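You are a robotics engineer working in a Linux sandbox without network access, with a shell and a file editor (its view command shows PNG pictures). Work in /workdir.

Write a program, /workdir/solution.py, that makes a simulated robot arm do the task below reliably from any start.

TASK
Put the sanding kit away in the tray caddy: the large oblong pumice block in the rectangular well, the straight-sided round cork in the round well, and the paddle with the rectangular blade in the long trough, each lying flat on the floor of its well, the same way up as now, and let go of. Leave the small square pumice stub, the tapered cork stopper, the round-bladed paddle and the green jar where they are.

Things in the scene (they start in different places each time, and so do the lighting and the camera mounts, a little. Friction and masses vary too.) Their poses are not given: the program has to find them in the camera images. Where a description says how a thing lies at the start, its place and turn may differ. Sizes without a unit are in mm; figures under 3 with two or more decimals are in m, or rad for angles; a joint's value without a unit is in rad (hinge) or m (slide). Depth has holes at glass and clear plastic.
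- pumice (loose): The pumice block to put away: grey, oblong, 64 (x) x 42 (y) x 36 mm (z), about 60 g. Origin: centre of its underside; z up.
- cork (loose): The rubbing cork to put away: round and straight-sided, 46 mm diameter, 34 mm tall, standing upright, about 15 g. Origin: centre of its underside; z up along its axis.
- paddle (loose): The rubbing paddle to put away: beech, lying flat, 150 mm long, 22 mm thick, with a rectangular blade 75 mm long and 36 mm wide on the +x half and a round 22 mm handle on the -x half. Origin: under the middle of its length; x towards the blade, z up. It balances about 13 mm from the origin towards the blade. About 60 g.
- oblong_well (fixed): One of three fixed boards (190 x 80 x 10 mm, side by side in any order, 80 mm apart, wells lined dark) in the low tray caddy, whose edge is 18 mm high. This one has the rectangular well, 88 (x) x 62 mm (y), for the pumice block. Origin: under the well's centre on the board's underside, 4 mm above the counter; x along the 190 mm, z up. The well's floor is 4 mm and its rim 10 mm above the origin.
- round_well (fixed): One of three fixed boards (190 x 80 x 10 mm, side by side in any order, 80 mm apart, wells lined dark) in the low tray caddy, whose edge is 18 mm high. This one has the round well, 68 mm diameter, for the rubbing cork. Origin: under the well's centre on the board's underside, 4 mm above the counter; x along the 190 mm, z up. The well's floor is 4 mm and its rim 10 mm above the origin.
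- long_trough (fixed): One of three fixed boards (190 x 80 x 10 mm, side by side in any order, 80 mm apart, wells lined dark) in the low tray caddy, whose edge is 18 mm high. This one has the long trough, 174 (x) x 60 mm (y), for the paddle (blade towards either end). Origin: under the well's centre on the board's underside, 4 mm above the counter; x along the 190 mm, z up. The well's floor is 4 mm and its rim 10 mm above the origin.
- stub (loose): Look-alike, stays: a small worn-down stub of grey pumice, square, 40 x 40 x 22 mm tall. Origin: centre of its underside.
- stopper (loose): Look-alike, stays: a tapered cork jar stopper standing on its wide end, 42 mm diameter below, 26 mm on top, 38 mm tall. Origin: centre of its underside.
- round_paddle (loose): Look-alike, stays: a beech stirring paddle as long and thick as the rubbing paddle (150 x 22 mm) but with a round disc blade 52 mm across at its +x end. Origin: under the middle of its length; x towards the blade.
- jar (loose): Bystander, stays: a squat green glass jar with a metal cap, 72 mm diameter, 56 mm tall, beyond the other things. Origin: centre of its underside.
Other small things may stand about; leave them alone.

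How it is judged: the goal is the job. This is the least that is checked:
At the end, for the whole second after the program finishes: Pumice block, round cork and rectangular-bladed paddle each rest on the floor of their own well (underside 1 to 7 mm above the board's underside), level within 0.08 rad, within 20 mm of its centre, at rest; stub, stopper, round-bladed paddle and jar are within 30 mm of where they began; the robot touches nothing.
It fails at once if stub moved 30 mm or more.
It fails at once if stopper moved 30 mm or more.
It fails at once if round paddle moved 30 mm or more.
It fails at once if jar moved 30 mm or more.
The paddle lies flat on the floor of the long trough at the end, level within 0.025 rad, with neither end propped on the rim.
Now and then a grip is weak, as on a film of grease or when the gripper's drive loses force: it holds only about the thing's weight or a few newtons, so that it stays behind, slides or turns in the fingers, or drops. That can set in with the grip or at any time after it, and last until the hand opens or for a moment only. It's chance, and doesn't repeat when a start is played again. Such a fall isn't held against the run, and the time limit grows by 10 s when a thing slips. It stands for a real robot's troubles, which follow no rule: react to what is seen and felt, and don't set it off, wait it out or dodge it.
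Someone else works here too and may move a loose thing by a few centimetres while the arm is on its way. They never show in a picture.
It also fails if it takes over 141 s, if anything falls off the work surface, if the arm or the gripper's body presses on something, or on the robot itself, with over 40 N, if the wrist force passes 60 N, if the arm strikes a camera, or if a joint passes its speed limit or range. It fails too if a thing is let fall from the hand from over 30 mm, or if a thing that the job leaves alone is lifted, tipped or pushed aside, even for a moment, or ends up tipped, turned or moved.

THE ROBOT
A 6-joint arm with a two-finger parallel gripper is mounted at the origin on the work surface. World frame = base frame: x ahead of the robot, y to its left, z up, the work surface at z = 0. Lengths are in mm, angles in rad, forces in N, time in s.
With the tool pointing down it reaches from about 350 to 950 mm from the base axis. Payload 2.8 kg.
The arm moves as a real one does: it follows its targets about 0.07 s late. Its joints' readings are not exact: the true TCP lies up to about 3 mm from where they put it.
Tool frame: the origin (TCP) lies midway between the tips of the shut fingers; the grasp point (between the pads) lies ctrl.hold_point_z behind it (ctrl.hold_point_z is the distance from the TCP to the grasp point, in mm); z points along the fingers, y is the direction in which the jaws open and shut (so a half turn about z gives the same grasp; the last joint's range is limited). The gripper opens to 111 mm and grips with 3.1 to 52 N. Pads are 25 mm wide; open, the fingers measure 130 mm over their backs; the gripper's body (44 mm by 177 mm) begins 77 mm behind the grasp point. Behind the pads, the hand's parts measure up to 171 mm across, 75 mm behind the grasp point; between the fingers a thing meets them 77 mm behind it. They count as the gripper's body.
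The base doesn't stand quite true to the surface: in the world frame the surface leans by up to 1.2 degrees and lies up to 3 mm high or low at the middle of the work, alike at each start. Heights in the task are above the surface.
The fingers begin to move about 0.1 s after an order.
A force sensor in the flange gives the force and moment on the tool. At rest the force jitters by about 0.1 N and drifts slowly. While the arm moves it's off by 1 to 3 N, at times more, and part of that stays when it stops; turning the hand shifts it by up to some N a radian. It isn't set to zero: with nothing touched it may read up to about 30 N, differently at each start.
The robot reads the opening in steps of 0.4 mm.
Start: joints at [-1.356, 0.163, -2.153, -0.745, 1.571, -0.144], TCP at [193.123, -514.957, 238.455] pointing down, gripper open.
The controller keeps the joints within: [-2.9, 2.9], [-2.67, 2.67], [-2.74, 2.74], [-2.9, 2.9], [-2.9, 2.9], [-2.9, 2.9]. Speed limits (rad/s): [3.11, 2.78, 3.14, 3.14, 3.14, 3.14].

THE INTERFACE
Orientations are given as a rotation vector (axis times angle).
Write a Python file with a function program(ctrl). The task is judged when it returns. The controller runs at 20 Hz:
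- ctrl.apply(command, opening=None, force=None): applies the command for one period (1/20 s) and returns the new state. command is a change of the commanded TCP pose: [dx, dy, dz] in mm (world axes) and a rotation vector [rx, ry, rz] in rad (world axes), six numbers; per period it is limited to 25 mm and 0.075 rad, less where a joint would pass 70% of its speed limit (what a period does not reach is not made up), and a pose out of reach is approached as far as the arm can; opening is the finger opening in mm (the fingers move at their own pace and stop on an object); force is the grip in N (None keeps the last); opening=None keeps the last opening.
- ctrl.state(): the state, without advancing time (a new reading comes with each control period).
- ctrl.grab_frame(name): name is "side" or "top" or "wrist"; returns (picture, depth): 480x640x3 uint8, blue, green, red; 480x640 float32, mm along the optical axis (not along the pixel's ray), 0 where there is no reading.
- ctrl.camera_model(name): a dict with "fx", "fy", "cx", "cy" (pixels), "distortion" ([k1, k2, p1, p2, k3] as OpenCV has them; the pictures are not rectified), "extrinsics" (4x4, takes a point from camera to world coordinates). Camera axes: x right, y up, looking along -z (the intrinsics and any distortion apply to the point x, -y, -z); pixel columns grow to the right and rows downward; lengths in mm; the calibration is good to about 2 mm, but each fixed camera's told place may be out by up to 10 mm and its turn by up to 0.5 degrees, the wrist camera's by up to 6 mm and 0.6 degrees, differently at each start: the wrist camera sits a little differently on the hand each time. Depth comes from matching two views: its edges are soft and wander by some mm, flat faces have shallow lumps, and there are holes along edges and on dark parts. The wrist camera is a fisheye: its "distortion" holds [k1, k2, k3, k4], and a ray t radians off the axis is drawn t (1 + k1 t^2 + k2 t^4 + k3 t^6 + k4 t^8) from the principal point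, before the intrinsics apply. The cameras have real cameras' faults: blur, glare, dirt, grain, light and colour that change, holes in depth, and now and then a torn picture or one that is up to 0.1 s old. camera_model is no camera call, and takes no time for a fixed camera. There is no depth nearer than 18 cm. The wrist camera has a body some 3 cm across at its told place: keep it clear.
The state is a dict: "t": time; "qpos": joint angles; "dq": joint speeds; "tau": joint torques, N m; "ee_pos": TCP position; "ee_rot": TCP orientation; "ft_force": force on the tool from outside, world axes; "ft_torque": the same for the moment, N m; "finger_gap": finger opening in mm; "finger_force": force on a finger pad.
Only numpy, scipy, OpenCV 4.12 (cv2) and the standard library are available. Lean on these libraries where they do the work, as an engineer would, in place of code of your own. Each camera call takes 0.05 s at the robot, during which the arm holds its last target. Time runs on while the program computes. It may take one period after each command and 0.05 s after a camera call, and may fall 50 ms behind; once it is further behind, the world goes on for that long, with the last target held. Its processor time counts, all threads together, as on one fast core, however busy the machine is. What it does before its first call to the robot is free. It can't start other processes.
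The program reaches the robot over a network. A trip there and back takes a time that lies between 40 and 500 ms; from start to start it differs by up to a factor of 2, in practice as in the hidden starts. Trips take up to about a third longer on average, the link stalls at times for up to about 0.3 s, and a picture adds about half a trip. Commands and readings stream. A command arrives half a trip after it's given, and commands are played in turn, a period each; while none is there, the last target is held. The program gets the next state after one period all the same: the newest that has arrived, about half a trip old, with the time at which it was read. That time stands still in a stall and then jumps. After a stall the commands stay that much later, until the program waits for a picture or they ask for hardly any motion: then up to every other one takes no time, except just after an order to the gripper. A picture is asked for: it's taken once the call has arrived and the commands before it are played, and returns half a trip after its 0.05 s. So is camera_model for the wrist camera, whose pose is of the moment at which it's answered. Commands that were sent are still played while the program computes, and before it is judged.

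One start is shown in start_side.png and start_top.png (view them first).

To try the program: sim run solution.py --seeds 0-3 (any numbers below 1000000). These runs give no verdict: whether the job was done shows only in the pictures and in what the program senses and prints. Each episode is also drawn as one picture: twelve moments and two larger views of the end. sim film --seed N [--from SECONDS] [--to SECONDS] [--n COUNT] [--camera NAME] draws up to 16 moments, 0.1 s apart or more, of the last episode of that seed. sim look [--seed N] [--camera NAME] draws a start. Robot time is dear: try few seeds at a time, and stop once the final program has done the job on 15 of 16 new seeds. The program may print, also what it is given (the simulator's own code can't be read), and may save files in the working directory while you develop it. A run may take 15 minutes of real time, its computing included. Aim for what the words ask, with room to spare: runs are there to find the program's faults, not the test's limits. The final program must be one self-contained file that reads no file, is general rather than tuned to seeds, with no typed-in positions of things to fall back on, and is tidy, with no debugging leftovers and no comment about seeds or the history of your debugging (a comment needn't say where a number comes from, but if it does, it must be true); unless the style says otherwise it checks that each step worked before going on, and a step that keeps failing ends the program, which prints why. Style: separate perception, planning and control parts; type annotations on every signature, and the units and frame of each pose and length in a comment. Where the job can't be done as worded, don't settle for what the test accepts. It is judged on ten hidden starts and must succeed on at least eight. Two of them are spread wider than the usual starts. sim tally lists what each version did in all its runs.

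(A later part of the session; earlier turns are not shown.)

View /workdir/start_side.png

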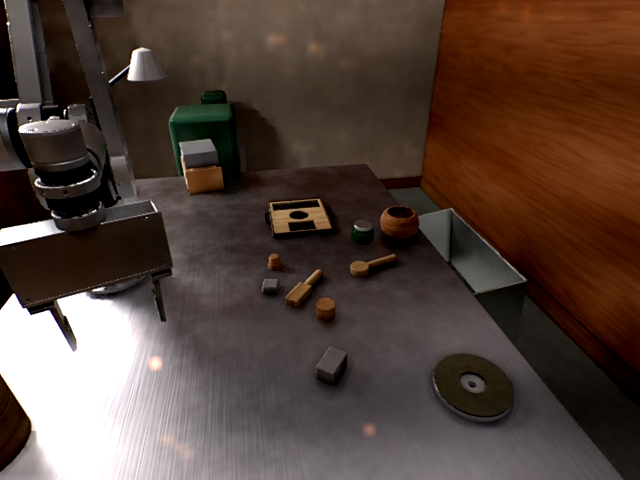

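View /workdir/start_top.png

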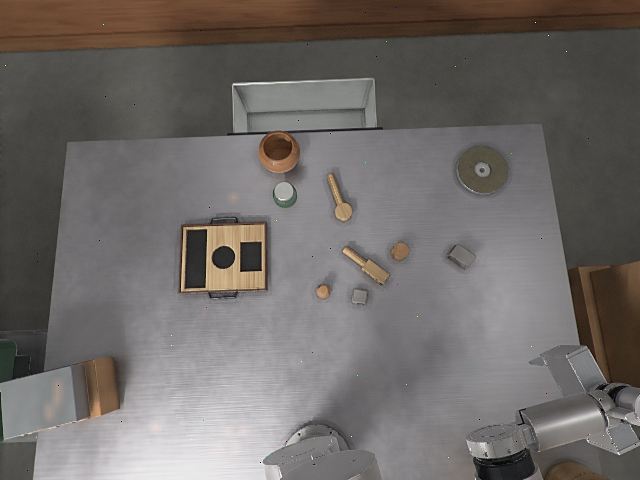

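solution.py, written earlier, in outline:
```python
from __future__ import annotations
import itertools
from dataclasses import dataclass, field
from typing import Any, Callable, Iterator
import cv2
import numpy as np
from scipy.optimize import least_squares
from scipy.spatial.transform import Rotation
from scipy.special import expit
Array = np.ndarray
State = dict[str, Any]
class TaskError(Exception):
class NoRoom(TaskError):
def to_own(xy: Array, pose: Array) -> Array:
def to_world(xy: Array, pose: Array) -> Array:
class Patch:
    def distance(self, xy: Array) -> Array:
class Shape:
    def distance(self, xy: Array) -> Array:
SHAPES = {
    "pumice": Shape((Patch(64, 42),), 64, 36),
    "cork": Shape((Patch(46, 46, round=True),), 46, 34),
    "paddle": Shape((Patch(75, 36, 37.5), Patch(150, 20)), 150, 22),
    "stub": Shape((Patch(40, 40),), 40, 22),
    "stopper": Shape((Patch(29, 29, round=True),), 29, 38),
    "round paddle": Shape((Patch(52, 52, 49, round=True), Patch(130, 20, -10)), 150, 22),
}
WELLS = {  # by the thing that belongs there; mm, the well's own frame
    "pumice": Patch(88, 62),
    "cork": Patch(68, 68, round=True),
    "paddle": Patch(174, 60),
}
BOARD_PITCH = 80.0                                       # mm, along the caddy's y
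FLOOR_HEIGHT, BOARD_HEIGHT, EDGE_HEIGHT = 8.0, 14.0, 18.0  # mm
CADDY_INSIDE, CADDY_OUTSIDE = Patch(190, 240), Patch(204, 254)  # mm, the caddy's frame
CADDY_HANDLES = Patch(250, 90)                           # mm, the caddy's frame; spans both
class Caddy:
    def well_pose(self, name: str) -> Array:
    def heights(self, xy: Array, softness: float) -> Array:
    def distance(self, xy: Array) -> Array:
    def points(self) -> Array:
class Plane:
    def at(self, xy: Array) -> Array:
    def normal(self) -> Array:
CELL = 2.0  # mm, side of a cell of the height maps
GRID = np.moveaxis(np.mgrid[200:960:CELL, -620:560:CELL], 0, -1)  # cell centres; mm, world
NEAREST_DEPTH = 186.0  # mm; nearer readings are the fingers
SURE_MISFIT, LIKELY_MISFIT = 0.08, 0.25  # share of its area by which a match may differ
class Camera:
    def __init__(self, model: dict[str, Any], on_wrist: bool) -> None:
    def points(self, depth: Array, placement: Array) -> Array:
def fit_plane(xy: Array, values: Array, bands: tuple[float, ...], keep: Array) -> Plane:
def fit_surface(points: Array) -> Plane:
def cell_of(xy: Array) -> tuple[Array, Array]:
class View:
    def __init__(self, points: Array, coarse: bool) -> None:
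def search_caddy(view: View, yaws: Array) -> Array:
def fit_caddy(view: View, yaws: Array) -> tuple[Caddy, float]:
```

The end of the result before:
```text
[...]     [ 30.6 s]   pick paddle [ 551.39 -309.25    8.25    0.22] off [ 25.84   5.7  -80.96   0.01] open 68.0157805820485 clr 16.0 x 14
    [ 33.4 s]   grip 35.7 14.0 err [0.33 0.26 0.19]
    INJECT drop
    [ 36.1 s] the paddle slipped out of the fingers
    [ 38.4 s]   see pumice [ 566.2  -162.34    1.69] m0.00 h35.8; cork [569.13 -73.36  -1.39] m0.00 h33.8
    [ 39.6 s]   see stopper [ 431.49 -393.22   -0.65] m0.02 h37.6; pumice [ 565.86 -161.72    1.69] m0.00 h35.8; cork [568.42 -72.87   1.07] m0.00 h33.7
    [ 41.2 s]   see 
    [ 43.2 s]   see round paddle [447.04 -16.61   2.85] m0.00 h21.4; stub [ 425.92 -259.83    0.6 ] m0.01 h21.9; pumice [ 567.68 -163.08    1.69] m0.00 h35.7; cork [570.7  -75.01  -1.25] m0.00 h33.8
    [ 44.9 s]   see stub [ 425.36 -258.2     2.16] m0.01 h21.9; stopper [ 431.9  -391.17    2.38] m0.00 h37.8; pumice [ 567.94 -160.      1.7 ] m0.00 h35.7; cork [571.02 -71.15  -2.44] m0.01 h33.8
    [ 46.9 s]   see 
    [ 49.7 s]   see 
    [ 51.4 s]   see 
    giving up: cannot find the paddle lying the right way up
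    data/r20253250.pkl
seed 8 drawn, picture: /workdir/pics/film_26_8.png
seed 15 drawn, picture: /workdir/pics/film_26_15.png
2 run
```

```bash
cd /workdir; python3 - <<'E'
import pickle,numpy as np,cv2
from solution import *
log,fr,mod=pickle.load(open('data/r20253250.pkl','rb'))
cam=Camera(mod['wrist'],True);ims=[]
for n,im,d,s,x in [f for f in fr if f[4] is not None][1:3]:
    T=np.eye(4);T[:3,:3]=Rotation.from_rotvec(s['ee_rot']).as_matrix();T[:3,3]=s['ee_pos']
    v=View(cam.points(d,T@x[0]),False)
    print([(t.name,t.points[:,:2].mean(0).round(),t.points[:,2].max().round(),len(t.points),t.whole) for t in find_things(v,Caddy(x[1],x[2]))])
    h=cv2.applyColorMap(np.clip(v.height*4+20,0,255).astype(np.uint8),cv2.COLORMAP_TURBO)[::-1,::-1]
    ims.append(np.hstack([im,cv2.resize(h,None,fx=480/h.shape[0],fy=480/h.shape[0])]))
cv2.imwrite('m.png',np.vstack(ims))
E
```

View /workdir/m.png

```text
[('', array([480., -26.]), np.float64(22.0), 445, False), ('pumice', array([ 565., -163.]), np.float64(36.0), 860, True), ('', array([ 590., -227.]), np.float64(36.0), 721, False), ('cork', array([568., -72.]), np.float64(34.0), 520, True), ('', array([759.,   3.]), np.float64(56.0), 451, False), ('', array([775., 122.]), np.float64(75.0), 380, False), ('', array([818., 184.]), np.float64(32.0), 111, False)]
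[('stopper', array([ 431., -395.]), np.float64(38.0), 341, True), ('stub', array([ 429., -268.]), np.float64(22.0), 224, False), ('', array([489., -29.]), np.float64(22.0), 333, False), ('', array([ 567., -226.]), np.float64(36.0), 1019, False), ('pumice', array([ 564., -162.]), np.float64(36.0), 845, True), ('cork', array([568., -72.]), np.float64(34.0), 543, True), ('', array([776.,   3.]), np.float64(56.0), 1060, True), ('', array([798.,  98.]), np.float64(41.0), 220, False)]
```

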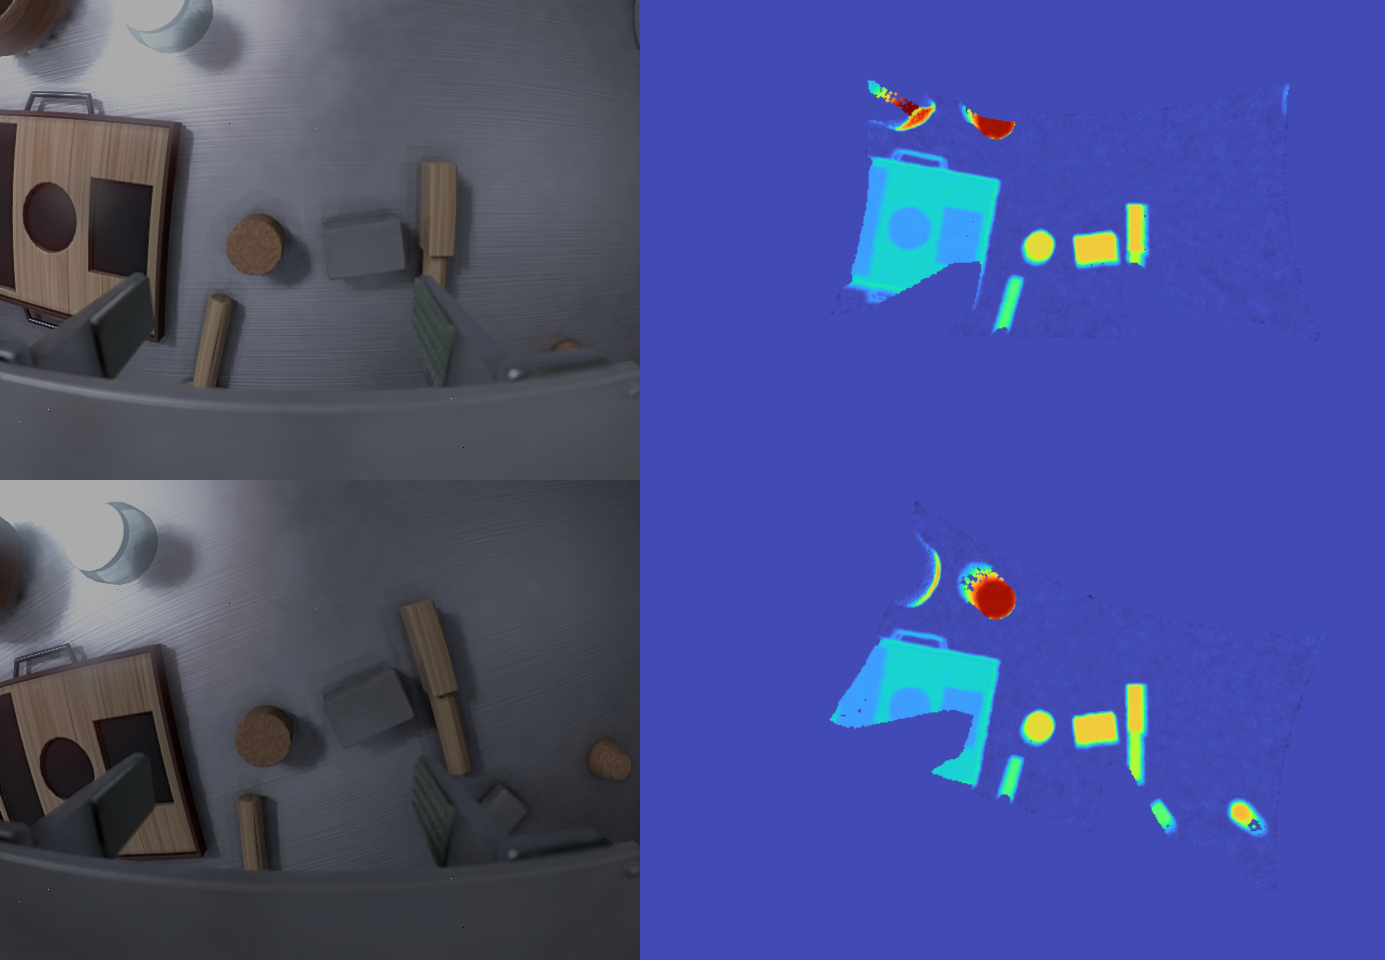

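```bash
cd /workdir; awk 'length>100{print FILENAME": "FNR": "length}' solution.py; sed -n 160,2000p solution.py | head -420
```

```bash
cd /workdir; sed -n 580,2000p solution.py
```

```text
solution.py: 168: 102
solution.py: 527: 101
solution.py: 673: 103
solution.py: 841: 101
solution.py: 902: 101
solution.py: 968: 103

class Camera:
    """Turns depth pictures into points."""

    def __init__(self, model: dict[str, Any], on_wrist: bool) -> None:
        matrix = np.array([[model["fx"], 0, model["cx"]], [0, model["fy"], model["cy"]], [0, 0, 1]])
        pixels = np.mgrid[:480, :640][::-1].reshape(2, -1).T.reshape(-1, 1, 2).astype(np.float32)
        undistort = cv2.fisheye.undistortPoints if on_wrist else cv2.undistortPoints
        flat = undistort(np.ascontiguousarray(pixels), matrix, np.asarray(model["distortion"], float))
        flat = flat.reshape(480, 640, 2)
        self.rays = np.dstack([flat[..., 0], -flat[..., 1], -np.ones((480, 640))])  # camera frame
        self.on_wrist = on_wrist

    def points(self, depth: Array, placement: Array) -> Array:
        """Points (n, 4) from depth (mm) and the 4x4 camera-to-world placement (mm): world x, y
        and z in mm, and 1 for those at the edge of what the camera can see."""
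        good = depth > NEAREST_DEPTH
        hidden = np.ones(depth.shape, np.uint8)
        hidden[1:-1, 1:-1] = 0
        if self.on_wrist:  # the hand is the hole at the picture's foot; its outline is smeared
            holes = cv2.morphologyEx((~good).astype(np.uint8), cv2.MORPH_OPEN, np.ones((15, 15)))
            labels = cv2.connectedComponents(holes)[1]
            hand = np.isin(labels, np.unique(labels[-1])) & (holes > 0)
            hidden |= cv2.dilate(hand.astype(np.uint8), np.ones((19, 19)))
        good &= hidden == 0
        world = (self.rays[good] * depth[good, None]) @ placement[:3, :3].T + placement[:3, 3]
        return np.c_[world, cv2.dilate(hidden, np.ones((5, 5)))[good]]


def fit_plane(xy: Array, values: Array, bands: tuple[float, ...], keep: Array) -> Plane:
    """Plane through values (mm) over xy (mm, world), refitted within each band (mm) in turn."""
    design = np.c_[xy, np.ones(len(xy))]
    for band in bands:
        solution = np.linalg.lstsq(design[keep], values[keep], rcond=None)[0]
        near = np.abs(design @ solution - values) < band
        keep = near if near.sum() >= 3 else keep
    return Plane(solution[:2], float(solution[2]))


def fit_surface(points: Array) -> Plane:
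    """World z of the work surface: the plane with most points (mm, world) on it, few below."""
    on_map = np.all((points[:, :2] > GRID[0, 0]) & (points[:, :2] < GRID[-1, -1]), axis=1)
    points = points[on_map & (np.abs(points[:, 2]) < 45)]
    if len(points) < 5000:
        raise TaskError("the camera does not see the work surface")
    rng = np.random.default_rng(0)
    points = points[rng.integers(len(points), size=5000)]
    design = np.c_[points[:, :2], np.ones(len(points))]
    triples = rng.integers(len(points), size=(200, 3))
    guesses = (np.linalg.pinv(design[triples]) @ points[triples, 2, None])[..., 0]
    above = points[:, 2] - guesses @ design.T
    best = np.argmax((np.abs(above) < 2.5).sum(axis=1) - 3 * (above < -5).sum(axis=1))
    return fit_plane(points[:, :2], points[:, 2], (3.5, 3.0, 3.0), np.abs(above[best]) < 2.5)


def cell_of(xy: Array) -> tuple[Array, Array]:
    """Map indices of world points (n, 2) mm, held within the map."""
    index = np.rint((xy - GRID[0, 0]) / CELL).astype(int)
    return index[:, 0].clip(0, GRID.shape[0] - 1), index[:, 1].clip(0, GRID.shape[1] - 1)


class View:
    """One depth picture as a map of heights (mm) over GRID."""

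    def __init__(self, points: Array, coarse: bool) -> None:
        """points: (n, 4), as from Camera.points; coarse: taken from far off."""
        self.coarse = coarse
        blur = 2.5 if coarse else 1.2  # mm
        self.surface = fit_surface(points)
        height = points[:, 2] - self.surface.at(points[:, :2])
        keep = np.all((points[:, :2] > GRID[0, 0]) & (points[:, :2] < GRID[-1, -1]), axis=1)
        keep &= (height > -15) & (height < 170)
        shape = GRID.shape[:2]
        cells = np.ravel_multi_index(cell_of(points[keep, :2]), shape)
        count, total = (
            cv2.GaussianBlur(np.bincount(cells, weights, shape[0] * shape[1]).reshape(shape),
                             (0, 0), blur / CELL)
            for weights in (np.ones(len(cells)), height[keep]))
        self.at_edge = np.zeros(shape, bool)  # where something raised runs out of sight
        self.at_edge[cell_of(points[keep & (points[:, 3] > 0) & (height > 10), :2])] = True
        self.seen = count > 0.08
        self.height = np.where(self.seen, total / np.maximum(count, 0.08), 0.0)


def search_caddy(view: View, yaws: Array) -> Array:
    """Rough pose (mm, rad; world) of the caddy, by matching its outline at the given yaws."""
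    step = 3
    seen = view.seen[::step, ::step].astype(np.float32)
    height = view.height[::step, ::step].astype(np.float32)
    raised = seen * np.where((height > 5) & (height < 24), 1, -1).astype(np.float32)
    window = np.moveaxis(np.mgrid[-31:32, -31:32], 0, -1) * step * CELL
    best_score, best_pose = -np.inf, np.zeros(3)
    for yaw in yaws:
        distance = CADDY_OUTSIDE.distance(to_own(window, np.array([0.0, 0.0, yaw])))
        template = np.select([distance < 0, distance < 20], [1, -1], 0).astype(np.float32)
        scores = cv2.filter2D(raised, -1, template, borderType=cv2.BORDER_CONSTANT)
        row, column = np.unravel_index(np.argmax(scores), scores.shape)
        if scores[row, column] > best_score:
            best_score = scores[row, column]
            best_pose = np.append(GRID[row * step, column * step], yaw)
    return best_pose


def fit_caddy(view: View, yaws: Array) -> tuple[Caddy, float]:
    """The caddy, sought at the given yaws (rad, world), and the fit's mean error (mm)."""
    rough = search_caddy(view, yaws)
    seen, grid = view.seen[::2, ::2], GRID[::2, ::2]
    near = seen & (CADDY_OUTSIDE.distance(to_own(grid, rough)) < 12)
    xy, height = grid[near], view.height[::2, ::2][near]
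    if len(xy) < 1500:
        raise TaskError("the caddy is not in view")

    def errors(pose: Array, order: tuple[str, ...]) -> Array:
        """Model minus map, mm, for the caddy at pose (mm, rad; world)."""
        return Caddy(pose, order).heights(xy, 1.5) - height

    order = min(itertools.permutations(WELLS), key=lambda o: np.abs(errors(rough, o)).sum())
    fit = least_squares(errors, rough, args=(order,), loss="soft_l1", x_scale=[1, 1, 0.01],
                        ftol=1e-4, max_nfev=25)
    return Caddy(fit.x, order), float(np.abs(fit.fun).mean())


@dataclass(eq=False)
class Thing:
    """Something that stands on the surface or on the caddy."""
    points: Array    # (n, 3) world x, y and height, mm
    top: Plane       # height of its top face, mm
    surface: Plane   # world z of the work surface as seen beside it, mm
    whole: bool      # False if part of it was out of sight
    name: str = ""   # key of SHAPES; empty if it matches none
    misfit: float = np.inf
    pose: Array = field(default_factory=lambda: np.zeros(3))  # mm, rad; world

    def covers(self, other: Thing) -> bool:
        """Whether most of the other thing lies where this one does."""
        mine = np.zeros(GRID.shape[:2], bool)
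        mine[cell_of(self.points[:, :2])] = True
        return bool(mine[cell_of(other.points[:, :2])].mean() > 0.7)

    def middle(self) -> Array:
        """Its pose (mm, rad; world) at half height, which lies off its top's if it leans."""
        return self.pose - np.append(self.top.normal()[:2], 0.0) * SHAPES[self.name].tall / 2

    def core(self) -> Array:
        """Those of its points (n, 3) mm that lie well inside its outline."""
        return self.points[SHAPES[self.name].distance(to_own(self.points[:, :2], self.pose)) < -6]


def fit_outline(shape: Shape, xy: Array, filled: Array, slack: float) -> tuple[Array, float]:
    """Pose (mm, rad; world) of a shape on cells xy (mm, world) filled 0 to 1, and its misfit:
    the share of cells that are more than slack mm on the wrong side of its outline."""
    face = xy[filled > 0.5].astype(np.float32)
    centre, sides, degrees = cv2.minAreaRect(face)
    yaw = np.radians(degrees) + (np.pi / 2 if sides[1] > sides[0] else 0.0)

    def errors(pose: Array) -> Array:
        """Model minus map for the shape at pose (mm, rad; world)."""
        return expit(-shape.distance(to_own(xy, pose))) - filled

    turns = (0.0, np.pi) if len(shape.patches) > 1 else (0.0,)
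    fit = min((least_squares(errors, [*centre, yaw + turn], x_scale=[1, 1, 0.02], ftol=1e-3,
                             max_nfev=20) for turn in turns), key=lambda f: f.cost)
    distance = shape.distance(to_own(xy, fit.x))
    wrong = np.where(filled > 0.5, distance, -distance) > slack
    yaw = (fit.x[2] + np.pi) % (2 * np.pi) - np.pi
    return np.append(fit.x[:2], yaw), float(wrong.sum() / len(face))


def identify(view: View, blob: Array, around: Array, caddy: Caddy) -> Thing:
    """Name and locate the thing on the cells blob; around masks them and their surroundings."""
    xy, height = GRID[blob], view.height[blob]
    top = Plane(np.zeros(2), float(np.percentile(height, 80)))
    on_caddy = caddy.distance(xy).min() < 0
    if on_caddy:  # it may be propped on a rim
        top = fit_plane(xy, height, (3.0, 2.5, 2.0, 2.0), height > top.level - 6)
    thing = Thing(np.c_[xy, height], top, view.surface, not view.at_edge[blob].any())
    near_xy = GRID[around]
    # The outline is taken just under the top, or at half height where blur would shrink that.
    outline = top.at(near_xy) * 0.55 if view.coarse else top.at(near_xy) - 6.5
    filled = np.clip(0.5 + (view.height[around] - outline) / 5, 0, 1)
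    face = near_xy[filled > 0.5]
    if len(face) < 40:
        return thing
    length = max(cv2.minAreaRect(face.astype(np.float32))[1])
    highest_support = EDGE_HEIGHT if on_caddy else 0.0
    slack = 1.5 + 4 * np.linalg.norm(top.slope)  # mm; a leaning outline is foreshortened
    for name, shape in SHAPES.items():
        support = top.at(face.mean(axis=0)) - shape.tall
        if -6 < support < highest_support + 5 and 0.7 < length / shape.length < 1.25:
            pose, misfit = fit_outline(shape, near_xy, filled, slack)
            misfit += 0.0 if thing.whole else SURE_MISFIT
            if misfit < min(thing.misfit, LIKELY_MISFIT):
                thing.name, thing.pose, thing.misfit = name, pose, misfit
    if thing.name and len(core := thing.core()) > 10:
        thing.top = fit_plane(core[:, :2], core[:, 2], (3.0, 3.0), np.ones(len(core), bool))
        roughness = np.abs(top.at(core[:, :2]) - core[:, 2]).mean()
        if roughness > 4:  # a true match has a flat top
            thing.misfit += SURE_MISFIT
    return thing


def find_things(view: View, caddy: Caddy) -> list[Thing]:
    """Everything in the view that stands out of the surface or the caddy."""
    raised = view.height > 10
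    xy = GRID[raised]
    raised[raised] = (caddy.distance(xy) > 5) | (view.height[raised] > EDGE_HEIGHT + 4)
    raised = cv2.morphologyEx(raised.astype(np.uint8), cv2.MORPH_OPEN, np.ones((3, 3)))
    count, labels, stats, _ = cv2.connectedComponentsWithStats(raised, connectivity=4)
    things = []
    for label in range(1, count):
        if stats[label, cv2.CC_STAT_AREA] * CELL ** 2 < 200:
            continue
        blob = labels == label
        around = cv2.dilate(blob.astype(np.uint8), np.ones((9, 9))) > 0
        around &= view.seen & (blob | (labels == 0))
        things.append(identify(view, blob, around, caddy))
    return things


def is_seated(thing: Thing, caddy: Caddy) -> bool:
    """Whether the thing lies flat on the floor of its own well."""
    offset = np.linalg.norm(thing.pose[:2] - caddy.well_pose(thing.name)[:2])
    underside = thing.top.at(thing.core()[:, :2]) - SHAPES[thing.name].tall
    return bool(offset < 17 and np.abs(underside - FLOOR_HEIGHT).max() < 3)


class Scene:
    """What is known of the things, kept up to date from each view."""

    def __init__(self, caddy: Caddy, surface: Plane, things: list[Thing]) -> None:
        self.caddy = caddy
        self.surface = surface  # world z of the work surface, mm
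        self.things = things

    def update(self, view: View) -> list[Thing]:
        """Replace what the view covers with what it shows, and return the latter."""
        fresh = find_things(view, self.caddy)
        sure = {thing.name for thing in fresh if thing.misfit < SURE_MISFIT}
        kept = []
        for old in self.things:
            parts = [new for new in fresh if old.whole and not new.whole
                     and old.misfit <= new.misfit and old.covers(new)]
            hidden = view.seen[cell_of(old.points[:, :2])].mean() < 0.7
            if old.name not in sure and (parts or hidden):
                kept.append(old)
                fresh = [new for new in fresh if new not in parts]
        self.things = fresh + kept
        return fresh

    def remove(self, thing: Thing) -> None:
        self.things = [other for other in self.things if other is not thing]

    def obstacles(self, but: Thing | None = None) -> Array:
        """Points (n, 3) of all things but one: world x, y and height, mm."""
        return np.vstack([np.empty((0, 3))] + [t.points for t in self.things if t is not but])


def best_match(things: list[Thing], name: str, worst_misfit: float = np.inf) -> Thing | None:
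    matches = [thing for thing in things if thing.name == name and thing.misfit < worst_misfit]
    return min(matches, key=lambda thing: thing.misfit, default=None)


# ----------------------------------------------------------------------------------------
# Planning
# ----------------------------------------------------------------------------------------

FULL_OPENING = 111.0     # mm
PAD_WIDTH = 25.0         # mm, along the tool's x
FINGER_THICKNESS = 10.0  # mm, along the tool's y
HAND = Patch(60, 185)    # mm, tool frame: the gripper's body, with a margin
HAND_ABOVE_TIPS = 78.0   # mm, with a margin
REACH = (410.0, 900.0)   # mm from the base axis: where the tool can point straight down
INNERMOST = 355.0        # mm from the base axis: how near the TCP gets with the tool tilted
TOOL_LENGTH = 330.0      # mm, roughly, from the TCP up to the wrist
SHOULDER_OFFSET = 80.0   # mm, of the arm's plane from the base axis
WRIST_TURN = 2.4         # rad, the part of the last joint's range that is used
LOOK_ABOVE = {"pumice": 45.0, "cork": 45.0, "paddle": 70.0}  # mm, top to TCP for a close look
LOOK_BEHIND = 12.0       # mm along the tool's -x from the thing to the TCP for a close look
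CARRY_HEIGHT = 50.0      # mm, of a carried thing's underside


@dataclass(frozen=True)
class Hold:
    """A way to hold a thing."""
    x: float        # mm, own frame: where the TCP is along the thing
    yaw: float      # rad, of the tool in the thing's own frame
    width: float    # mm between the pads
    tip: float      # mm from the thing's underside up to the fingertips
    penalty: float  # mm of clearance that this hold must gain to be preferred


HOLDS = {
    "pumice": [Hold(0, 0, 42, 13, 0), Hold(0, np.pi / 2, 64, 13, 3),
               Hold(12, 0, 42, 13, 4), Hold(-12, 0, 42, 13, 4)],
    "cork": [Hold(0, yaw, 46, 12, 0) for yaw in np.arange(12) * np.pi / 12],
    "paddle": [Hold(14, 0, 36, 10, 0), Hold(24, 0, 36, 10, 6), Hold(36, 0, 36, 10, 8)],
}


@dataclass(frozen=True)
class Grasp:
    hold: Hold
    pose: Array       # TCP (x, y, z) mm and yaw rad; world
    underside: float  # world z of the thing's underside below the TCP, mm
    opening: float    # mm between the pads on the way down
    clearance: float  # mm, the least room on either side of a finger

    def speed(self) -> float:
        """Peak speed (mm/s) down to it and back up: the faster, the more the arm strays."""
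        return float(np.clip(10 * self.clearance, 30.0, 100.0))


def neutral_yaw(xy: Array) -> float:
    """Tool yaw (rad, world) that centres the last joint with the TCP at xy (mm, world)."""
    return float(np.arctan2(xy[1], xy[0]) - np.arcsin(SHOULDER_OFFSET / np.hypot(*xy[:2])))


def within_reach(xy: Array, innermost: float) -> Array:
    """The point nearest to xy (mm, world) in reach and innermost mm or more from the base."""
    return xy[:2] * np.clip(np.hypot(*xy[:2]), innermost, REACH[1]) / np.hypot(*xy[:2])


def inward_tilt(xy: Array) -> Rotation:
    """World turn of the tool that keeps the elbow off its limit with the TCP at xy (mm, world)."""
    radius = np.hypot(*xy[:2])
    angle = (REACH[0] - np.clip(radius, INNERMOST, REACH[0])) / TOOL_LENGTH
    return Rotation.from_rotvec(angle * np.array([-xy[1], xy[0], 0.0]) / radius)


def look_spot(xy: Array, yaw: float) -> Array:
    """TCP xy (mm) from which a hand at yaw (rad) has a thing at xy (mm) in full view; world."""
    return within_reach(to_world(np.array([-LOOK_BEHIND, 0.0]), np.append(xy[:2], yaw)), INNERMOST)


def nearest_yaw(yaw: float, period: float, xy: Array, wanted: float) -> float:
    """yaw + k period, nearest to wanted, that the wrist reaches at xy (rad, mm; world)."""
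    options = yaw + period * np.arange(-12, 13)
    options = options[np.abs(options - neutral_yaw(xy)) < WRIST_TURN]
    return float(options[np.argmin(np.abs(options - wanted))])


def plan_grasp(thing: Thing, scene: Scene, wanted_yaw: float) -> Grasp:
    """The grasp that leaves the fingers most room, with its yaw near wanted_yaw (rad, world)."""
    obstacles = np.vstack([scene.obstacles(but=thing), scene.caddy.points()])
    obstacles = obstacles[np.linalg.norm(obstacles[:, :2] - thing.pose[:2], axis=1) < 150]
    tall = SHAPES[thing.name].tall
    best_score, best = -np.inf, None
    for hold, higher in itertools.product(HOLDS[thing.name], (0.0, 4.0)):
        xy = to_world(np.array([hold.x, 0.0]), thing.middle())
        yaw = nearest_yaw(thing.pose[2] + hold.yaw, np.pi, xy, wanted_yaw)
        underside = 0.0
        if scene.caddy.distance(thing.points[:, :2]).min() < 0:
            underside = float(thing.top.at(xy)) - tall / thing.top.normal()[2]
        askew = tall * abs(thing.top.slope @ [-np.sin(yaw), np.cos(yaw)])  # mm wider for leaning
        tips = underside + hold.tip + higher
        in_tool = to_own(obstacles[:, :2], np.append(xy, yaw))
        hand_room = HAND.distance(in_tool[obstacles[:, 2] > tips + HAND_ABOVE_TIPS])
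        in_the_way = in_tool[obstacles[:, 2] > tips - 2.5]
        for margin in (16.0, 12.0, 9.0, 6.0, 4.0):
            opening = min(hold.width + askew + 2 * margin, FULL_OPENING)
            room = Patch(PAD_WIDTH, opening + 2 * FINGER_THICKNESS).distance(in_the_way)
            clearance = min(room.min(initial=margin), hand_room.min(initial=margin))
            score = (min(clearance, 4.0) * 3 + min(clearance, 10.0) + clearance / 10
                     - hold.penalty - askew - 1.5 * higher - abs(yaw - wanted_yaw))
            if score > best_score:
                z = float(thing.surface.at(xy))
                best_score = score
                best = Grasp(hold, np.array([*xy, z + tips, yaw]), z + underside, opening, clearance)
    return best


def plan_release(thing: Thing, grasp: Grasp, tip: float, scene: Scene) -> Array:
    """TCP pose (mm, rad; world) that seats a thing held tip mm above its underside."""
    well = scene.caddy.well_pose(thing.name)
    # The cork may lie any way round; its jaws open along the board, away from its neighbours.
    held_yaw = np.pi / 2 if thing.name == "cork" else grasp.pose[3] - thing.pose[2]
    carried_yaw = grasp.pose[3] - neutral_yaw(grasp.pose) + neutral_yaw(well)
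    yaw = nearest_yaw(well[2] + held_yaw, np.pi, well, carried_yaw)
    xy = to_world(np.array([grasp.hold.x, 0.0]), np.append(well[:2], yaw - held_yaw))
    return np.array([*xy, scene.surface.at(xy) + FLOOR_HEIGHT + tip, yaw])


def arc(start: Array, goal: Array, bulge: float, shares: Array) -> Array:
    """World points (n, 2) mm at shares (0 to 1) of a way round the base, bulge mm outwards."""
    ends = np.array([start[:2], goal[:2]])
    radii, bearings = np.hypot(*ends.T), np.arctan2(ends[:, 1], ends[:, 0])
    radius = np.interp(shares, [0, 1], radii) + bulge * np.sin(np.pi * shares)
    radius = radius.clip(min(REACH[0], *radii), max(REACH[1], *radii))
    bearing = np.interp(shares, [0, 1], bearings)
    return radius[:, None] * np.c_[np.cos(bearing), np.sin(bearing)]


def plan_route(start: Array, goal: Array, radius: float, scene: Scene) -> tuple[float, float]:
    """Bulge (mm) of the arc from start to goal (mm, world) that passes over least, and the
    height (mm) of the tallest thing within radius (mm) of it."""
    obstacles = scene.obstacles()[::5]
    routes = []
    for bulge in np.arange(-160.0, 161.0, 40.0):
        way = arc(start, goal, bulge, np.linspace(0, 1, 30))
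        distance = np.linalg.norm(obstacles[:, None, :2] - way, axis=2)
        tallest = obstacles[distance.min(axis=1) < radius + 25, 2].max(initial=0.0)
        steps = np.linalg.norm(np.diff(way, axis=0), axis=1)
        passed_over = steps[distance.min(axis=0, initial=np.inf)[1:] < radius].sum()
        routes.append((steps.sum() + 4 * passed_over + 20 * max(tallest - 40, 0), bulge, tallest))
    return min(routes)[1:]


def search_spots(around: Array) -> Iterator[Array]:
    """World xy (mm) from which to look for a lost thing, beginning at around (mm, world)."""
    yield around[:2]
    spots = [radius * np.array([np.cos(bearing), np.sin(bearing)])
             for radius in (480.0, 680.0) for bearing in (-0.45, 0.0, 0.45)]
    yield from sorted(spots, key=lambda spot: np.linalg.norm(spot - around[:2]))


# ----------------------------------------------------------------------------------------
# Control
# ----------------------------------------------------------------------------------------

PERIOD = 0.05                                                   # s
```

```text
TRAVEL_SPEED, CARRY_SPEED, VERTICAL_SPEED = 420.0, 260.0, 130.0  # mm/s, peak
SLOW_SPEED, GENTLE_SPEED = 80.0, 18.0                           # mm/s, peak
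TURN_SPEED = 1.3                                                # rad/s, peak
ACCELERATION = 900.0                                            # mm/s^2, peak
TOUCH_STEP = 0.35                                               # mm
GRIP, LIGHT_GRIP = 14.0, 7.0                                    # N


class Arm:
    """Smooth moves of the TCP with the tool square to the work surface."""

    def __init__(self, ctrl: Any) -> None:
        self.ctrl = ctrl
        self.lean = Rotation.identity()  # turns the world's z into the surface's normal
        self.position = np.zeros(3)      # commanded TCP position; mm, world
        self.rotation = Rotation.identity()  # commanded TCP orientation; world
        self.adopt_reading()
        self.yaw = float(np.arctan2(*self.rotation.as_matrix()[1::-1, 0]))  # rad, world

    @property
    def state(self) -> State:
        return self.ctrl.state()

    @property
    def pose(self) -> Array:
        """Commanded TCP pose; mm, rad; world."""
        return np.append(self.position, self.yaw)

    def tool_frame(self) -> Array:
        """Measured 4x4 tool-to-world transform; mm."""
        frame = np.eye(4)
        frame[:3, :3] = Rotation.from_rotvec(self.state["ee_rot"]).as_matrix()
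        frame[:3, 3] = self.state["ee_pos"]
        return frame

    def adopt_reading(self) -> None:
        """Take the measured pose of the resting arm for the commanded one."""
        self.position = np.array(self.state["ee_pos"], float)
        self.rotation = Rotation.from_rotvec(self.state["ee_rot"])

    def orientation(self, xy: Array, yaw: float) -> Rotation:
        """Orientation of the tool at xy (mm) pointing at the surface with yaw (rad); world."""
        return inward_tilt(xy) * self.lean * Rotation.from_euler("xz", [np.pi, yaw])

    def step(self, position: Array, rotation: Rotation) -> State:
        """Command a TCP position (mm) and orientation, both world, for one period."""
        turn = (rotation * self.rotation.inv()).as_rotvec()
        state = self.ctrl.apply(np.concatenate([position - self.position, turn]))
        self.position, self.rotation = position, rotation
        return state

    def catch_up(self) -> State:
        """Wait until all commands are played: the wrist camera's model comes only after them."""
        self.ctrl.camera_model("wrist")
        return self.state

    def settle(self) -> None:
        """Wait until the arm has come to rest."""
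        self.catch_up()
        for _ in range(20):
            if np.abs(self.ctrl.apply(np.zeros(6))["dq"]).max() < 0.02:
                return

    def move(self, goal: Array, speed: float, bulge: float = 0.0,
             stop: Callable[[State], bool] | None = None) -> bool:
        """Stream a move to goal (mm, rad; world) at a peak speed (mm/s), along an arc that
        bulges by bulge (mm). False if stop cut it short."""
        start = self.pose
        way = arc(start, goal, bulge, np.linspace(0, 1, 20))
        length = np.hypot(np.linalg.norm(np.diff(way, axis=0), axis=1).sum(), goal[2] - start[2])
        duration = max(np.pi / 2 * length / speed, np.pi / 2 * abs(goal[3] - start[3]) / TURN_SPEED,
                       np.pi * np.sqrt(length / 2 / ACCELERATION), 4 * PERIOD)
        shares = (1 - np.cos(np.linspace(0, np.pi, int(np.ceil(duration / PERIOD)) + 1)[1:])) / 2
        askew = (self.rotation * self.orientation(start, self.yaw).inv()).as_rotvec()
        for share, xy in zip(shares, arc(start, goal, bulge, shares)):
            z, self.yaw = start[2:] + share * (goal[2:] - start[2:])
            rotation = Rotation.from_rotvec((1 - share) * askew) * self.orientation(xy, self.yaw)
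            state = self.step(np.append(xy, z), rotation)
            if stop is not None and stop(state):
                return False
        return True

    def move_vertically(self, z: float, speed: float = VERTICAL_SPEED,
                        stop: Callable[[State], bool] | None = None) -> bool:
        """Move the TCP to world z (mm) at a peak speed (mm/s). False if stop cut it short."""
        return self.move(np.array([*self.position[:2], z, self.yaw]), speed, stop=stop)

    def arrive(self, goal: Array) -> None:
        """Come to rest at goal (mm, rad; world), making up what the last move fell short by."""
        for _ in range(3):
            self.settle()
            for _ in range(40):  # the arm overshoots a little and creeps back
                askew = Rotation.from_rotvec(self.state["ee_rot"]) * self.rotation.inv()
                if np.linalg.norm(self.state["ee_pos"] - goal[:3]) < 2.5 and askew.magnitude() < 0.015:
                    return
                self.ctrl.apply(np.zeros(6))
            self.adopt_reading()
            self.move(goal, SLOW_SPEED)
        raise TaskError(f"the arm does not reach {np.round(goal[:3])}")

    def pushed_up_by(self, force: float) -> Callable[[State], bool]:
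        """A test for the upward force on the tool having grown by force (N) from now."""
        before = self.state["ft_force"][2]
        return lambda state: state["ft_force"][2] - before > force

    def touch_down(self, lowest: float) -> float:
        """Feel down, no lower than world z lowest (mm); return the world z (mm) of the contact.

        The arm is stiff and the link slow, so each small step is felt before the next is sent.
        """
        pushed = self.pushed_up_by(3.0)
        while self.position[2] > lowest:
            self.step(self.position - [0, 0, TOUCH_STEP], self.rotation)
            self.catch_up()
            for _ in range(2):  # the arm follows its target late
                state = self.ctrl.apply(np.zeros(6))
                if pushed(state) or state["finger_force"] > 1.0:
                    self.move_vertically(self.position[2] + 10)
                    return float(state["ee_pos"][2])
        raise TaskError("felt nothing where the caddy's board should be")

    def order_fingers(self, opening: float) -> None:
        """Send the fingers to an opening (mm) without waiting for them."""
        self.ctrl.apply(np.zeros(6), opening, GRIP)

    def ease_grip(self) -> None:
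        """Grip so lightly that a thing pressed on the floor slides before the force grows."""
        self.ctrl.apply(np.zeros(6), None, LIGHT_GRIP)

    def set_fingers(self, opening: float) -> State:
        """Send the fingers to an opening (mm) and wait until they get there or are stopped."""
        self.order_fingers(opening)
        ordered = self.catch_up()["t"]
        gap, still_since = self.state["finger_gap"], ordered + 0.2
        for _ in range(60):
            state = self.ctrl.apply(np.zeros(6))
            if abs(state["finger_gap"] - gap) > 0.5:
                gap, still_since = state["finger_gap"], state["t"]
            if abs(gap - opening) < 1.5 or state["t"] - still_since > 0.2:
                break
        return self.state


# ----------------------------------------------------------------------------------------
# The task
# ----------------------------------------------------------------------------------------

TIME_LIMIT = 141.0    # s
SLIP_ALLOWANCE = 10.0  # s, added to it when a thing slips
TIME_PER_TRY = 12.0   # s that must be left for a pick to be begun
TRIES = 6             # per thing
SURVEY_HEIGHT = 190.0  # mm, of the TCP for a view of the whole caddy
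OVERVIEW_HEIGHT = 300.0  # mm, of the TCP for a view of all loose things


class Job:
    """Runs the steps of the task and checks each."""

    def __init__(self, ctrl: Any) -> None:
        self.ctrl = ctrl
        self.deadline = TIME_LIMIT
        self.scene = self.survey_from_top()
        model = ctrl.camera_model("wrist")
        self.arm = Arm(ctrl)
        self.wrist = Camera(model, on_wrist=True)
        # 4x4 camera-to-tool transform, mm
        self.mount = np.linalg.inv(self.arm.tool_frame()) @ np.asarray(model["extrinsics"])

    def say(self, message: str) -> None:
        print(f"[{self.arm.state['t']:5.1f} s] {message}")

    def time_left(self) -> float:
        return self.deadline - self.arm.state["t"]

    def survey_from_top(self) -> Scene:
        """A first map, good to a centimetre or two."""
        model = self.ctrl.camera_model("top")
        camera, placement = Camera(model, on_wrist=False), np.asarray(model["extrinsics"])
        points = [camera.points(self.ctrl.grab_frame("top")[1], placement) for _ in range(2)]
        view = View(np.vstack(points), coarse=True)
        caddy, _ = fit_caddy(view, np.radians(np.arange(-90, 90, 6)))
        return Scene(caddy, view.surface, find_things(view, caddy))

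    def snap(self) -> tuple[Array, Array]:
        """Wrist depth (mm) and the tool-to-world transform (mm), with the arm at rest."""
        return self.ctrl.grab_frame("wrist")[1], self.arm.tool_frame()

    def view_of(self, depth: Array, tool: Array) -> View:
        """Height map of wrist depth (mm) taken at the tool-to-world transform tool (mm)."""
        return View(self.wrist.points(depth, tool @ self.mount), coarse=False)

    def above(self, xy: Array, height: float, yaw: float) -> Array:
        """TCP pose at height (mm) over the surface at xy (mm) with yaw (rad); world."""
        return np.array([*xy[:2], self.scene.surface.at(xy[:2]) + height, yaw])

    def travel(self, xy: Array, height: float, yaw: float) -> None:
        """Bring the open hand to rest at height (mm) over xy (mm) with yaw (rad); world."""
        arm = self.arm
        way = arc(arm.pose, xy, 0.0, np.linspace(0, 1, 30))
        obstacles = self.scene.obstacles()[::5]
        distance = np.linalg.norm(obstacles[:, None, :2] - way, axis=2)
        on_the_way = obstacles[distance.min(axis=1) < 105, 2].max(initial=EDGE_HEIGHT) + 25
        at_the_end = obstacles[distance[:, -1] < 85, 2].max(initial=EDGE_HEIGHT) + 15
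        clear = self.above(arm.pose, on_the_way, arm.yaw)
        if arm.position[2] < clear[2]:
            arm.move(clear, VERTICAL_SPEED)
        arm.order_fingers(FULL_OPENING)
        arm.move(self.above(xy, max(height, on_the_way), yaw), TRAVEL_SPEED)
        goal = self.above(xy, max(height, at_the_end), yaw)
        if goal[2] < arm.position[2] - 1:
            arm.move(goal, VERTICAL_SPEED)
        arm.arrive(goal)

    def look(self) -> list[Thing]:
        """The things that the wrist camera sees now."""
        return self.scene.update(self.view_of(*self.snap()))

    def snap_overview(self) -> tuple[Array, Array]:
        """A wrist shot (see snap) of the place where most of the loose things lie."""
        places = [thing.pose[:2] for thing in self.scene.things if thing.name in WELLS]
        places = np.array(places or [self.scene.caddy.pose[:2]])
        middle = within_reach((places.min(axis=0) + places.max(axis=0)) / 2 - [40.0, 0.0], REACH[0])
        self.travel(middle, OVERVIEW_HEIGHT, nearest_yaw(0.0, np.pi, middle, 0.0))
        return self.snap()

    def calibrate_on_caddy(self) -> None:
        """Find the caddy, the surface's lean and the wrist camera's sideways errors.

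        Seen from two hand yaws half a turn apart, an error of the camera's mount changes sign
        while the caddy and the surface do not.
        """
        rough = self.scene.caddy.pose
        first = nearest_yaw(rough[2], np.pi / 2, rough, neutral_yaw(rough) - np.pi / 2)
        shots = []
        for yaw in (first, first + np.pi):
            self.travel(within_reach(rough, REACH[0]), SURVEY_HEIGHT, yaw)
            shots.append(self.snap())
        tool = shots[0][1][:3, :3]
        normals = [fit_surface(self.wrist.points(depth, frame @ self.mount)).normal()
                   for depth, frame in shots]
        normal = np.mean(normals, axis=0)
        tilt = Rotation.from_rotvec(tool.T @ np.cross(normals[0], normal))
        self.mount[:3, :3] = tilt.as_matrix() @ self.mount[:3, :3]

        views = [self.view_of(*shot) for shot in shots]
        yaws = rough[2] + np.radians([-4, -2, 0, 2, 4])
        (one, error_one), (other, error_other) = (fit_caddy(view, yaws) for view in views)
        shift = (other.pose[:2] - one.pose[:2]) / 2
        if one.order != other.order or max(error_one, error_other) > 1.5 or np.hypot(*shift) > 15:
            self.mount[:3, :3] = tilt.inv().as_matrix() @ self.mount[:3, :3]
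            raise TaskError("the two views of the caddy do not agree")
        self.mount[:3, 3] += tool.T @ np.append(shift, 0.0)
        caddy = Caddy((one.pose + other.pose) / 2, one.order)
        slope = -normal[:2] / normal[2]
        z = np.mean([view.surface.at(caddy.pose[:2]) for view in views])
        self.scene.caddy = caddy
        self.scene.surface = Plane(slope, z - slope @ caddy.pose[:2])
        self.arm.lean = Rotation.from_rotvec(np.cross([0.0, 0.0, 1.0], normal))
        for shot in shots:
            self.scene.update(self.view_of(*shot))
        self.say(f"caddy at {np.round(caddy.pose, 2)}, wells {caddy.order}, "
                 f"camera shifted by {np.round(shift, 1)} mm, fit {error_one:.2f} {error_other:.2f}")

    def calibrate_height(self) -> None:
        """Touch the bare board beside the round well to learn the camera's error in height."""
        arm, scene = self.arm, self.scene
        spots = to_world(np.array([[63.0, 0.0], [-63.0, 0.0]]), scene.caddy.well_pose("cork"))
        spot = max(spots, key=np.linalg.norm)
        self.travel(spot, 80.0, neutral_yaw(spot))
        view = self.view_of(*self.snap())
        if view.height[np.linalg.norm(GRID - spot, axis=2) < 22].max() > EDGE_HEIGHT + 4:
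            raise TaskError("something lies on the caddy's board")
        seen = float(view.surface.at(spot)) + BOARD_HEIGHT
        arm.order_fingers(0.0)
        arm.move_vertically(seen + 16, SLOW_SPEED)
        arm.move_vertically(seen + 8, GENTLE_SPEED)
        arm.set_fingers(0.0)
        felt = arm.touch_down(seen - 12)
        self.mount[2, 3] -= felt - seen
        slope = scene.surface.slope
        scene.surface = Plane(slope, felt - BOARD_HEIGHT - slope @ spot)
        self.say(f"board felt {felt - seen:+.1f} mm from where it was seen")

    def search(self, name: str) -> Thing:
        """Look about from higher up for a thing whose place is not known."""
        for spot in search_spots(self.arm.position):
            self.travel(spot, SURVEY_HEIGHT, neutral_yaw(spot))
            if (thing := best_match(self.look(), name)) is not None:
                return thing
        raise TaskError(f"cannot find the {name} lying the right way up")

    def approach(self, name: str) -> tuple[Thing, Grasp]:
        """Hover over a thing until a fresh look shows it right under the fingers."""
        misses = 0
        for _ in range(7):
            thing = best_match(self.scene.things, name) or self.search(name)
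            wanted = self.arm.yaw - neutral_yaw(self.arm.pose) + neutral_yaw(thing.pose)
            yaw = plan_grasp(thing, self.scene, wanted).pose[3]
            height = thing.top.at(thing.pose[:2]) + LOOK_ABOVE[name] + 20 * min(misses, 3)
            self.travel(look_spot(thing.pose, yaw), height, yaw)
            self.scene.remove(thing)
            if (thing := best_match(self.look(), name, SURE_MISFIT)) is None:
                self.say(f"no sure sight of the {name} where it was expected")
                misses += 1
                continue
            grasp = plan_grasp(thing, self.scene, yaw)
            if np.hypot(*(grasp.pose - self.arm.pose)[:2]) < 55 and abs(grasp.pose[3] - yaw) < 0.4:
                return thing, grasp
        raise TaskError(f"cannot get a sure look at the {name}")

    def pick(self, thing: Thing, grasp: Grasp) -> bool:
        """Go down and grip. False, with the hand open, if that did not give a sound hold."""
        arm = self.arm
        if grasp.clearance < 1.5:
            raise NoRoom(f"no room for the fingers round the {thing.name}")
        hover = arm.position[2]
        blocked = arm.pushed_up_by(8.0)
        arm.order_fingers(grasp.opening)
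        arm.move(np.array([*grasp.pose[:2], hover, grasp.pose[3]]), VERTICAL_SPEED)
        if arm.move(grasp.pose, grasp.speed(), stop=blocked):
            arm.settle()
            state = arm.set_fingers(0.0)
            if -4 < state["finger_gap"] - grasp.hold.width < 10 and state["finger_force"] > GRIP / 2:
                return True
            self.say(f"poor grip on the {thing.name}: {state['finger_gap']:.1f} mm, "
                     f"{state['finger_force']:.1f} N")
            arm.set_fingers(grasp.opening)
        else:
            self.say(f"the fingers met something on the way down to the {thing.name}")
        arm.move_vertically(hover, grasp.speed())
        return False

    def put_away(self, thing: Thing, grasp: Grasp) -> bool:
        """Carry the gripped thing to its well and let go of it there. False if it was lost."""
        arm, scene = self.arm, self.scene
        gap = arm.state["finger_gap"]
        tip = arm.state["ee_pos"][2] - grasp.underside
        release = plan_release(thing, grasp, tip, scene)
        scene.remove(thing)
        radius = max(SHAPES[thing.name].length / 2 + abs(grasp.hold.x), 45.0)
        bulge, tallest = plan_route(grasp.pose, release, radius, scene)
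        height = max(CARRY_HEIGHT, tallest + 12) + tip

        def lost(state: State) -> bool:
            return state["finger_gap"] < gap / 2

        over_well = self.above(release, height, release[3])
        if (arm.move(self.above(arm.pose, height, arm.yaw), grasp.speed(), stop=lost)
                and arm.move(over_well, CARRY_SPEED, bulge, stop=lost)):
            arm.arrive(over_well)
            if not lost(arm.state):
                self.set_down(release, gap)
                return True
        self.say(f"the {thing.name} slipped out of the fingers")
        self.deadline += SLIP_ALLOWANCE
        spot = look_spot(arm.state["ee_pos"], arm.yaw)
        arm.move(self.above(arm.pose, height + 20, arm.yaw), VERTICAL_SPEED)
        self.travel(spot, SURVEY_HEIGHT, arm.yaw)
        self.look()
        return False

    def set_down(self, release: Array, gap: float) -> None:
        """Lower the thing, held at gap (mm), to the TCP pose release (mm, world) and let go."""
        arm = self.arm
        start = arm.position[2]
        arm.ease_grip()
        arm.move_vertically(release[2] + 10, SLOW_SPEED, stop=arm.pushed_up_by(10.0))
        arm.settle()
        arm.move_vertically(release[2] - 0.5, GENTLE_SPEED, stop=arm.pushed_up_by(5.0))
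        arm.settle()
        arm.set_fingers(max(gap, arm.state["finger_gap"]) + 12)
        arm.move_vertically(start)

    def check_well(self, name: str) -> bool:
        """Whether a fresh look shows the thing seated in its well."""
        well = self.scene.caddy.well_pose(name)
        height = FLOOR_HEIGHT + SHAPES[name].tall + LOOK_ABOVE[name] + 15
        self.travel(look_spot(well, self.arm.yaw), height, self.arm.yaw)
        thing = best_match(self.look(), name, SURE_MISFIT)
        return thing is not None and is_seated(thing, self.scene.caddy)

    def stow(self, name: str) -> None:
        """Pick and place a thing until it is seen to be seated."""
        for _ in range(TRIES):
            if self.time_left() < TIME_PER_TRY:
                raise TaskError(f"no time left for the {name}")
            thing, grasp = self.approach(name)
            if is_seated(thing, self.scene.caddy) or (
                    self.pick(thing, grasp) and self.put_away(thing, grasp) and self.check_well(name)):
                self.say(f"the {name} is seated in its well")
                return
        raise TaskError(f"the {name} is not in its well after {TRIES} tries")

    def unseated(self) -> list[str]:
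        """The things that a view of the whole caddy does not show seated."""
        caddy = self.scene.caddy
        self.travel(caddy.pose, SURVEY_HEIGHT,
                    nearest_yaw(caddy.pose[2] + np.pi / 2, np.pi, caddy.pose, self.arm.yaw))
        things = self.look()
        return [name for name in WELLS
                if (thing := best_match(things, name)) is None or not is_seated(thing, caddy)]

    def retry(self, step: Callable[[], None]) -> None:
        """Run a step, and once more if its check fails."""
        try:
            step()
        except TaskError as error:
            self.say(f"{error}; trying again")
            step()

    def run(self) -> None:
        overview = self.snap_overview()
        self.retry(self.calibrate_on_caddy)
        self.retry(self.calibrate_height)
        self.scene.update(self.view_of(*overview))
        postponed = []
        for name in ("paddle", "pumice", "cork"):
            try:
                self.stow(name)
            except NoRoom as error:
                self.say(f"{error}; the others go first")
                postponed.append(name)
        for name in reversed(postponed):
            self.stow(name)
        if self.time_left() > TIME_PER_TRY:
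            for name in self.unseated():
                self.say(f"taking a closer look at the {name}")
                self.stow(name)
        self.say("done: all three things are in their wells")


def program(ctrl: Any) -> None:
    try:
        Job(ctrl).run()
    except TaskError as error:
        print(f"giving up: {error}")
```

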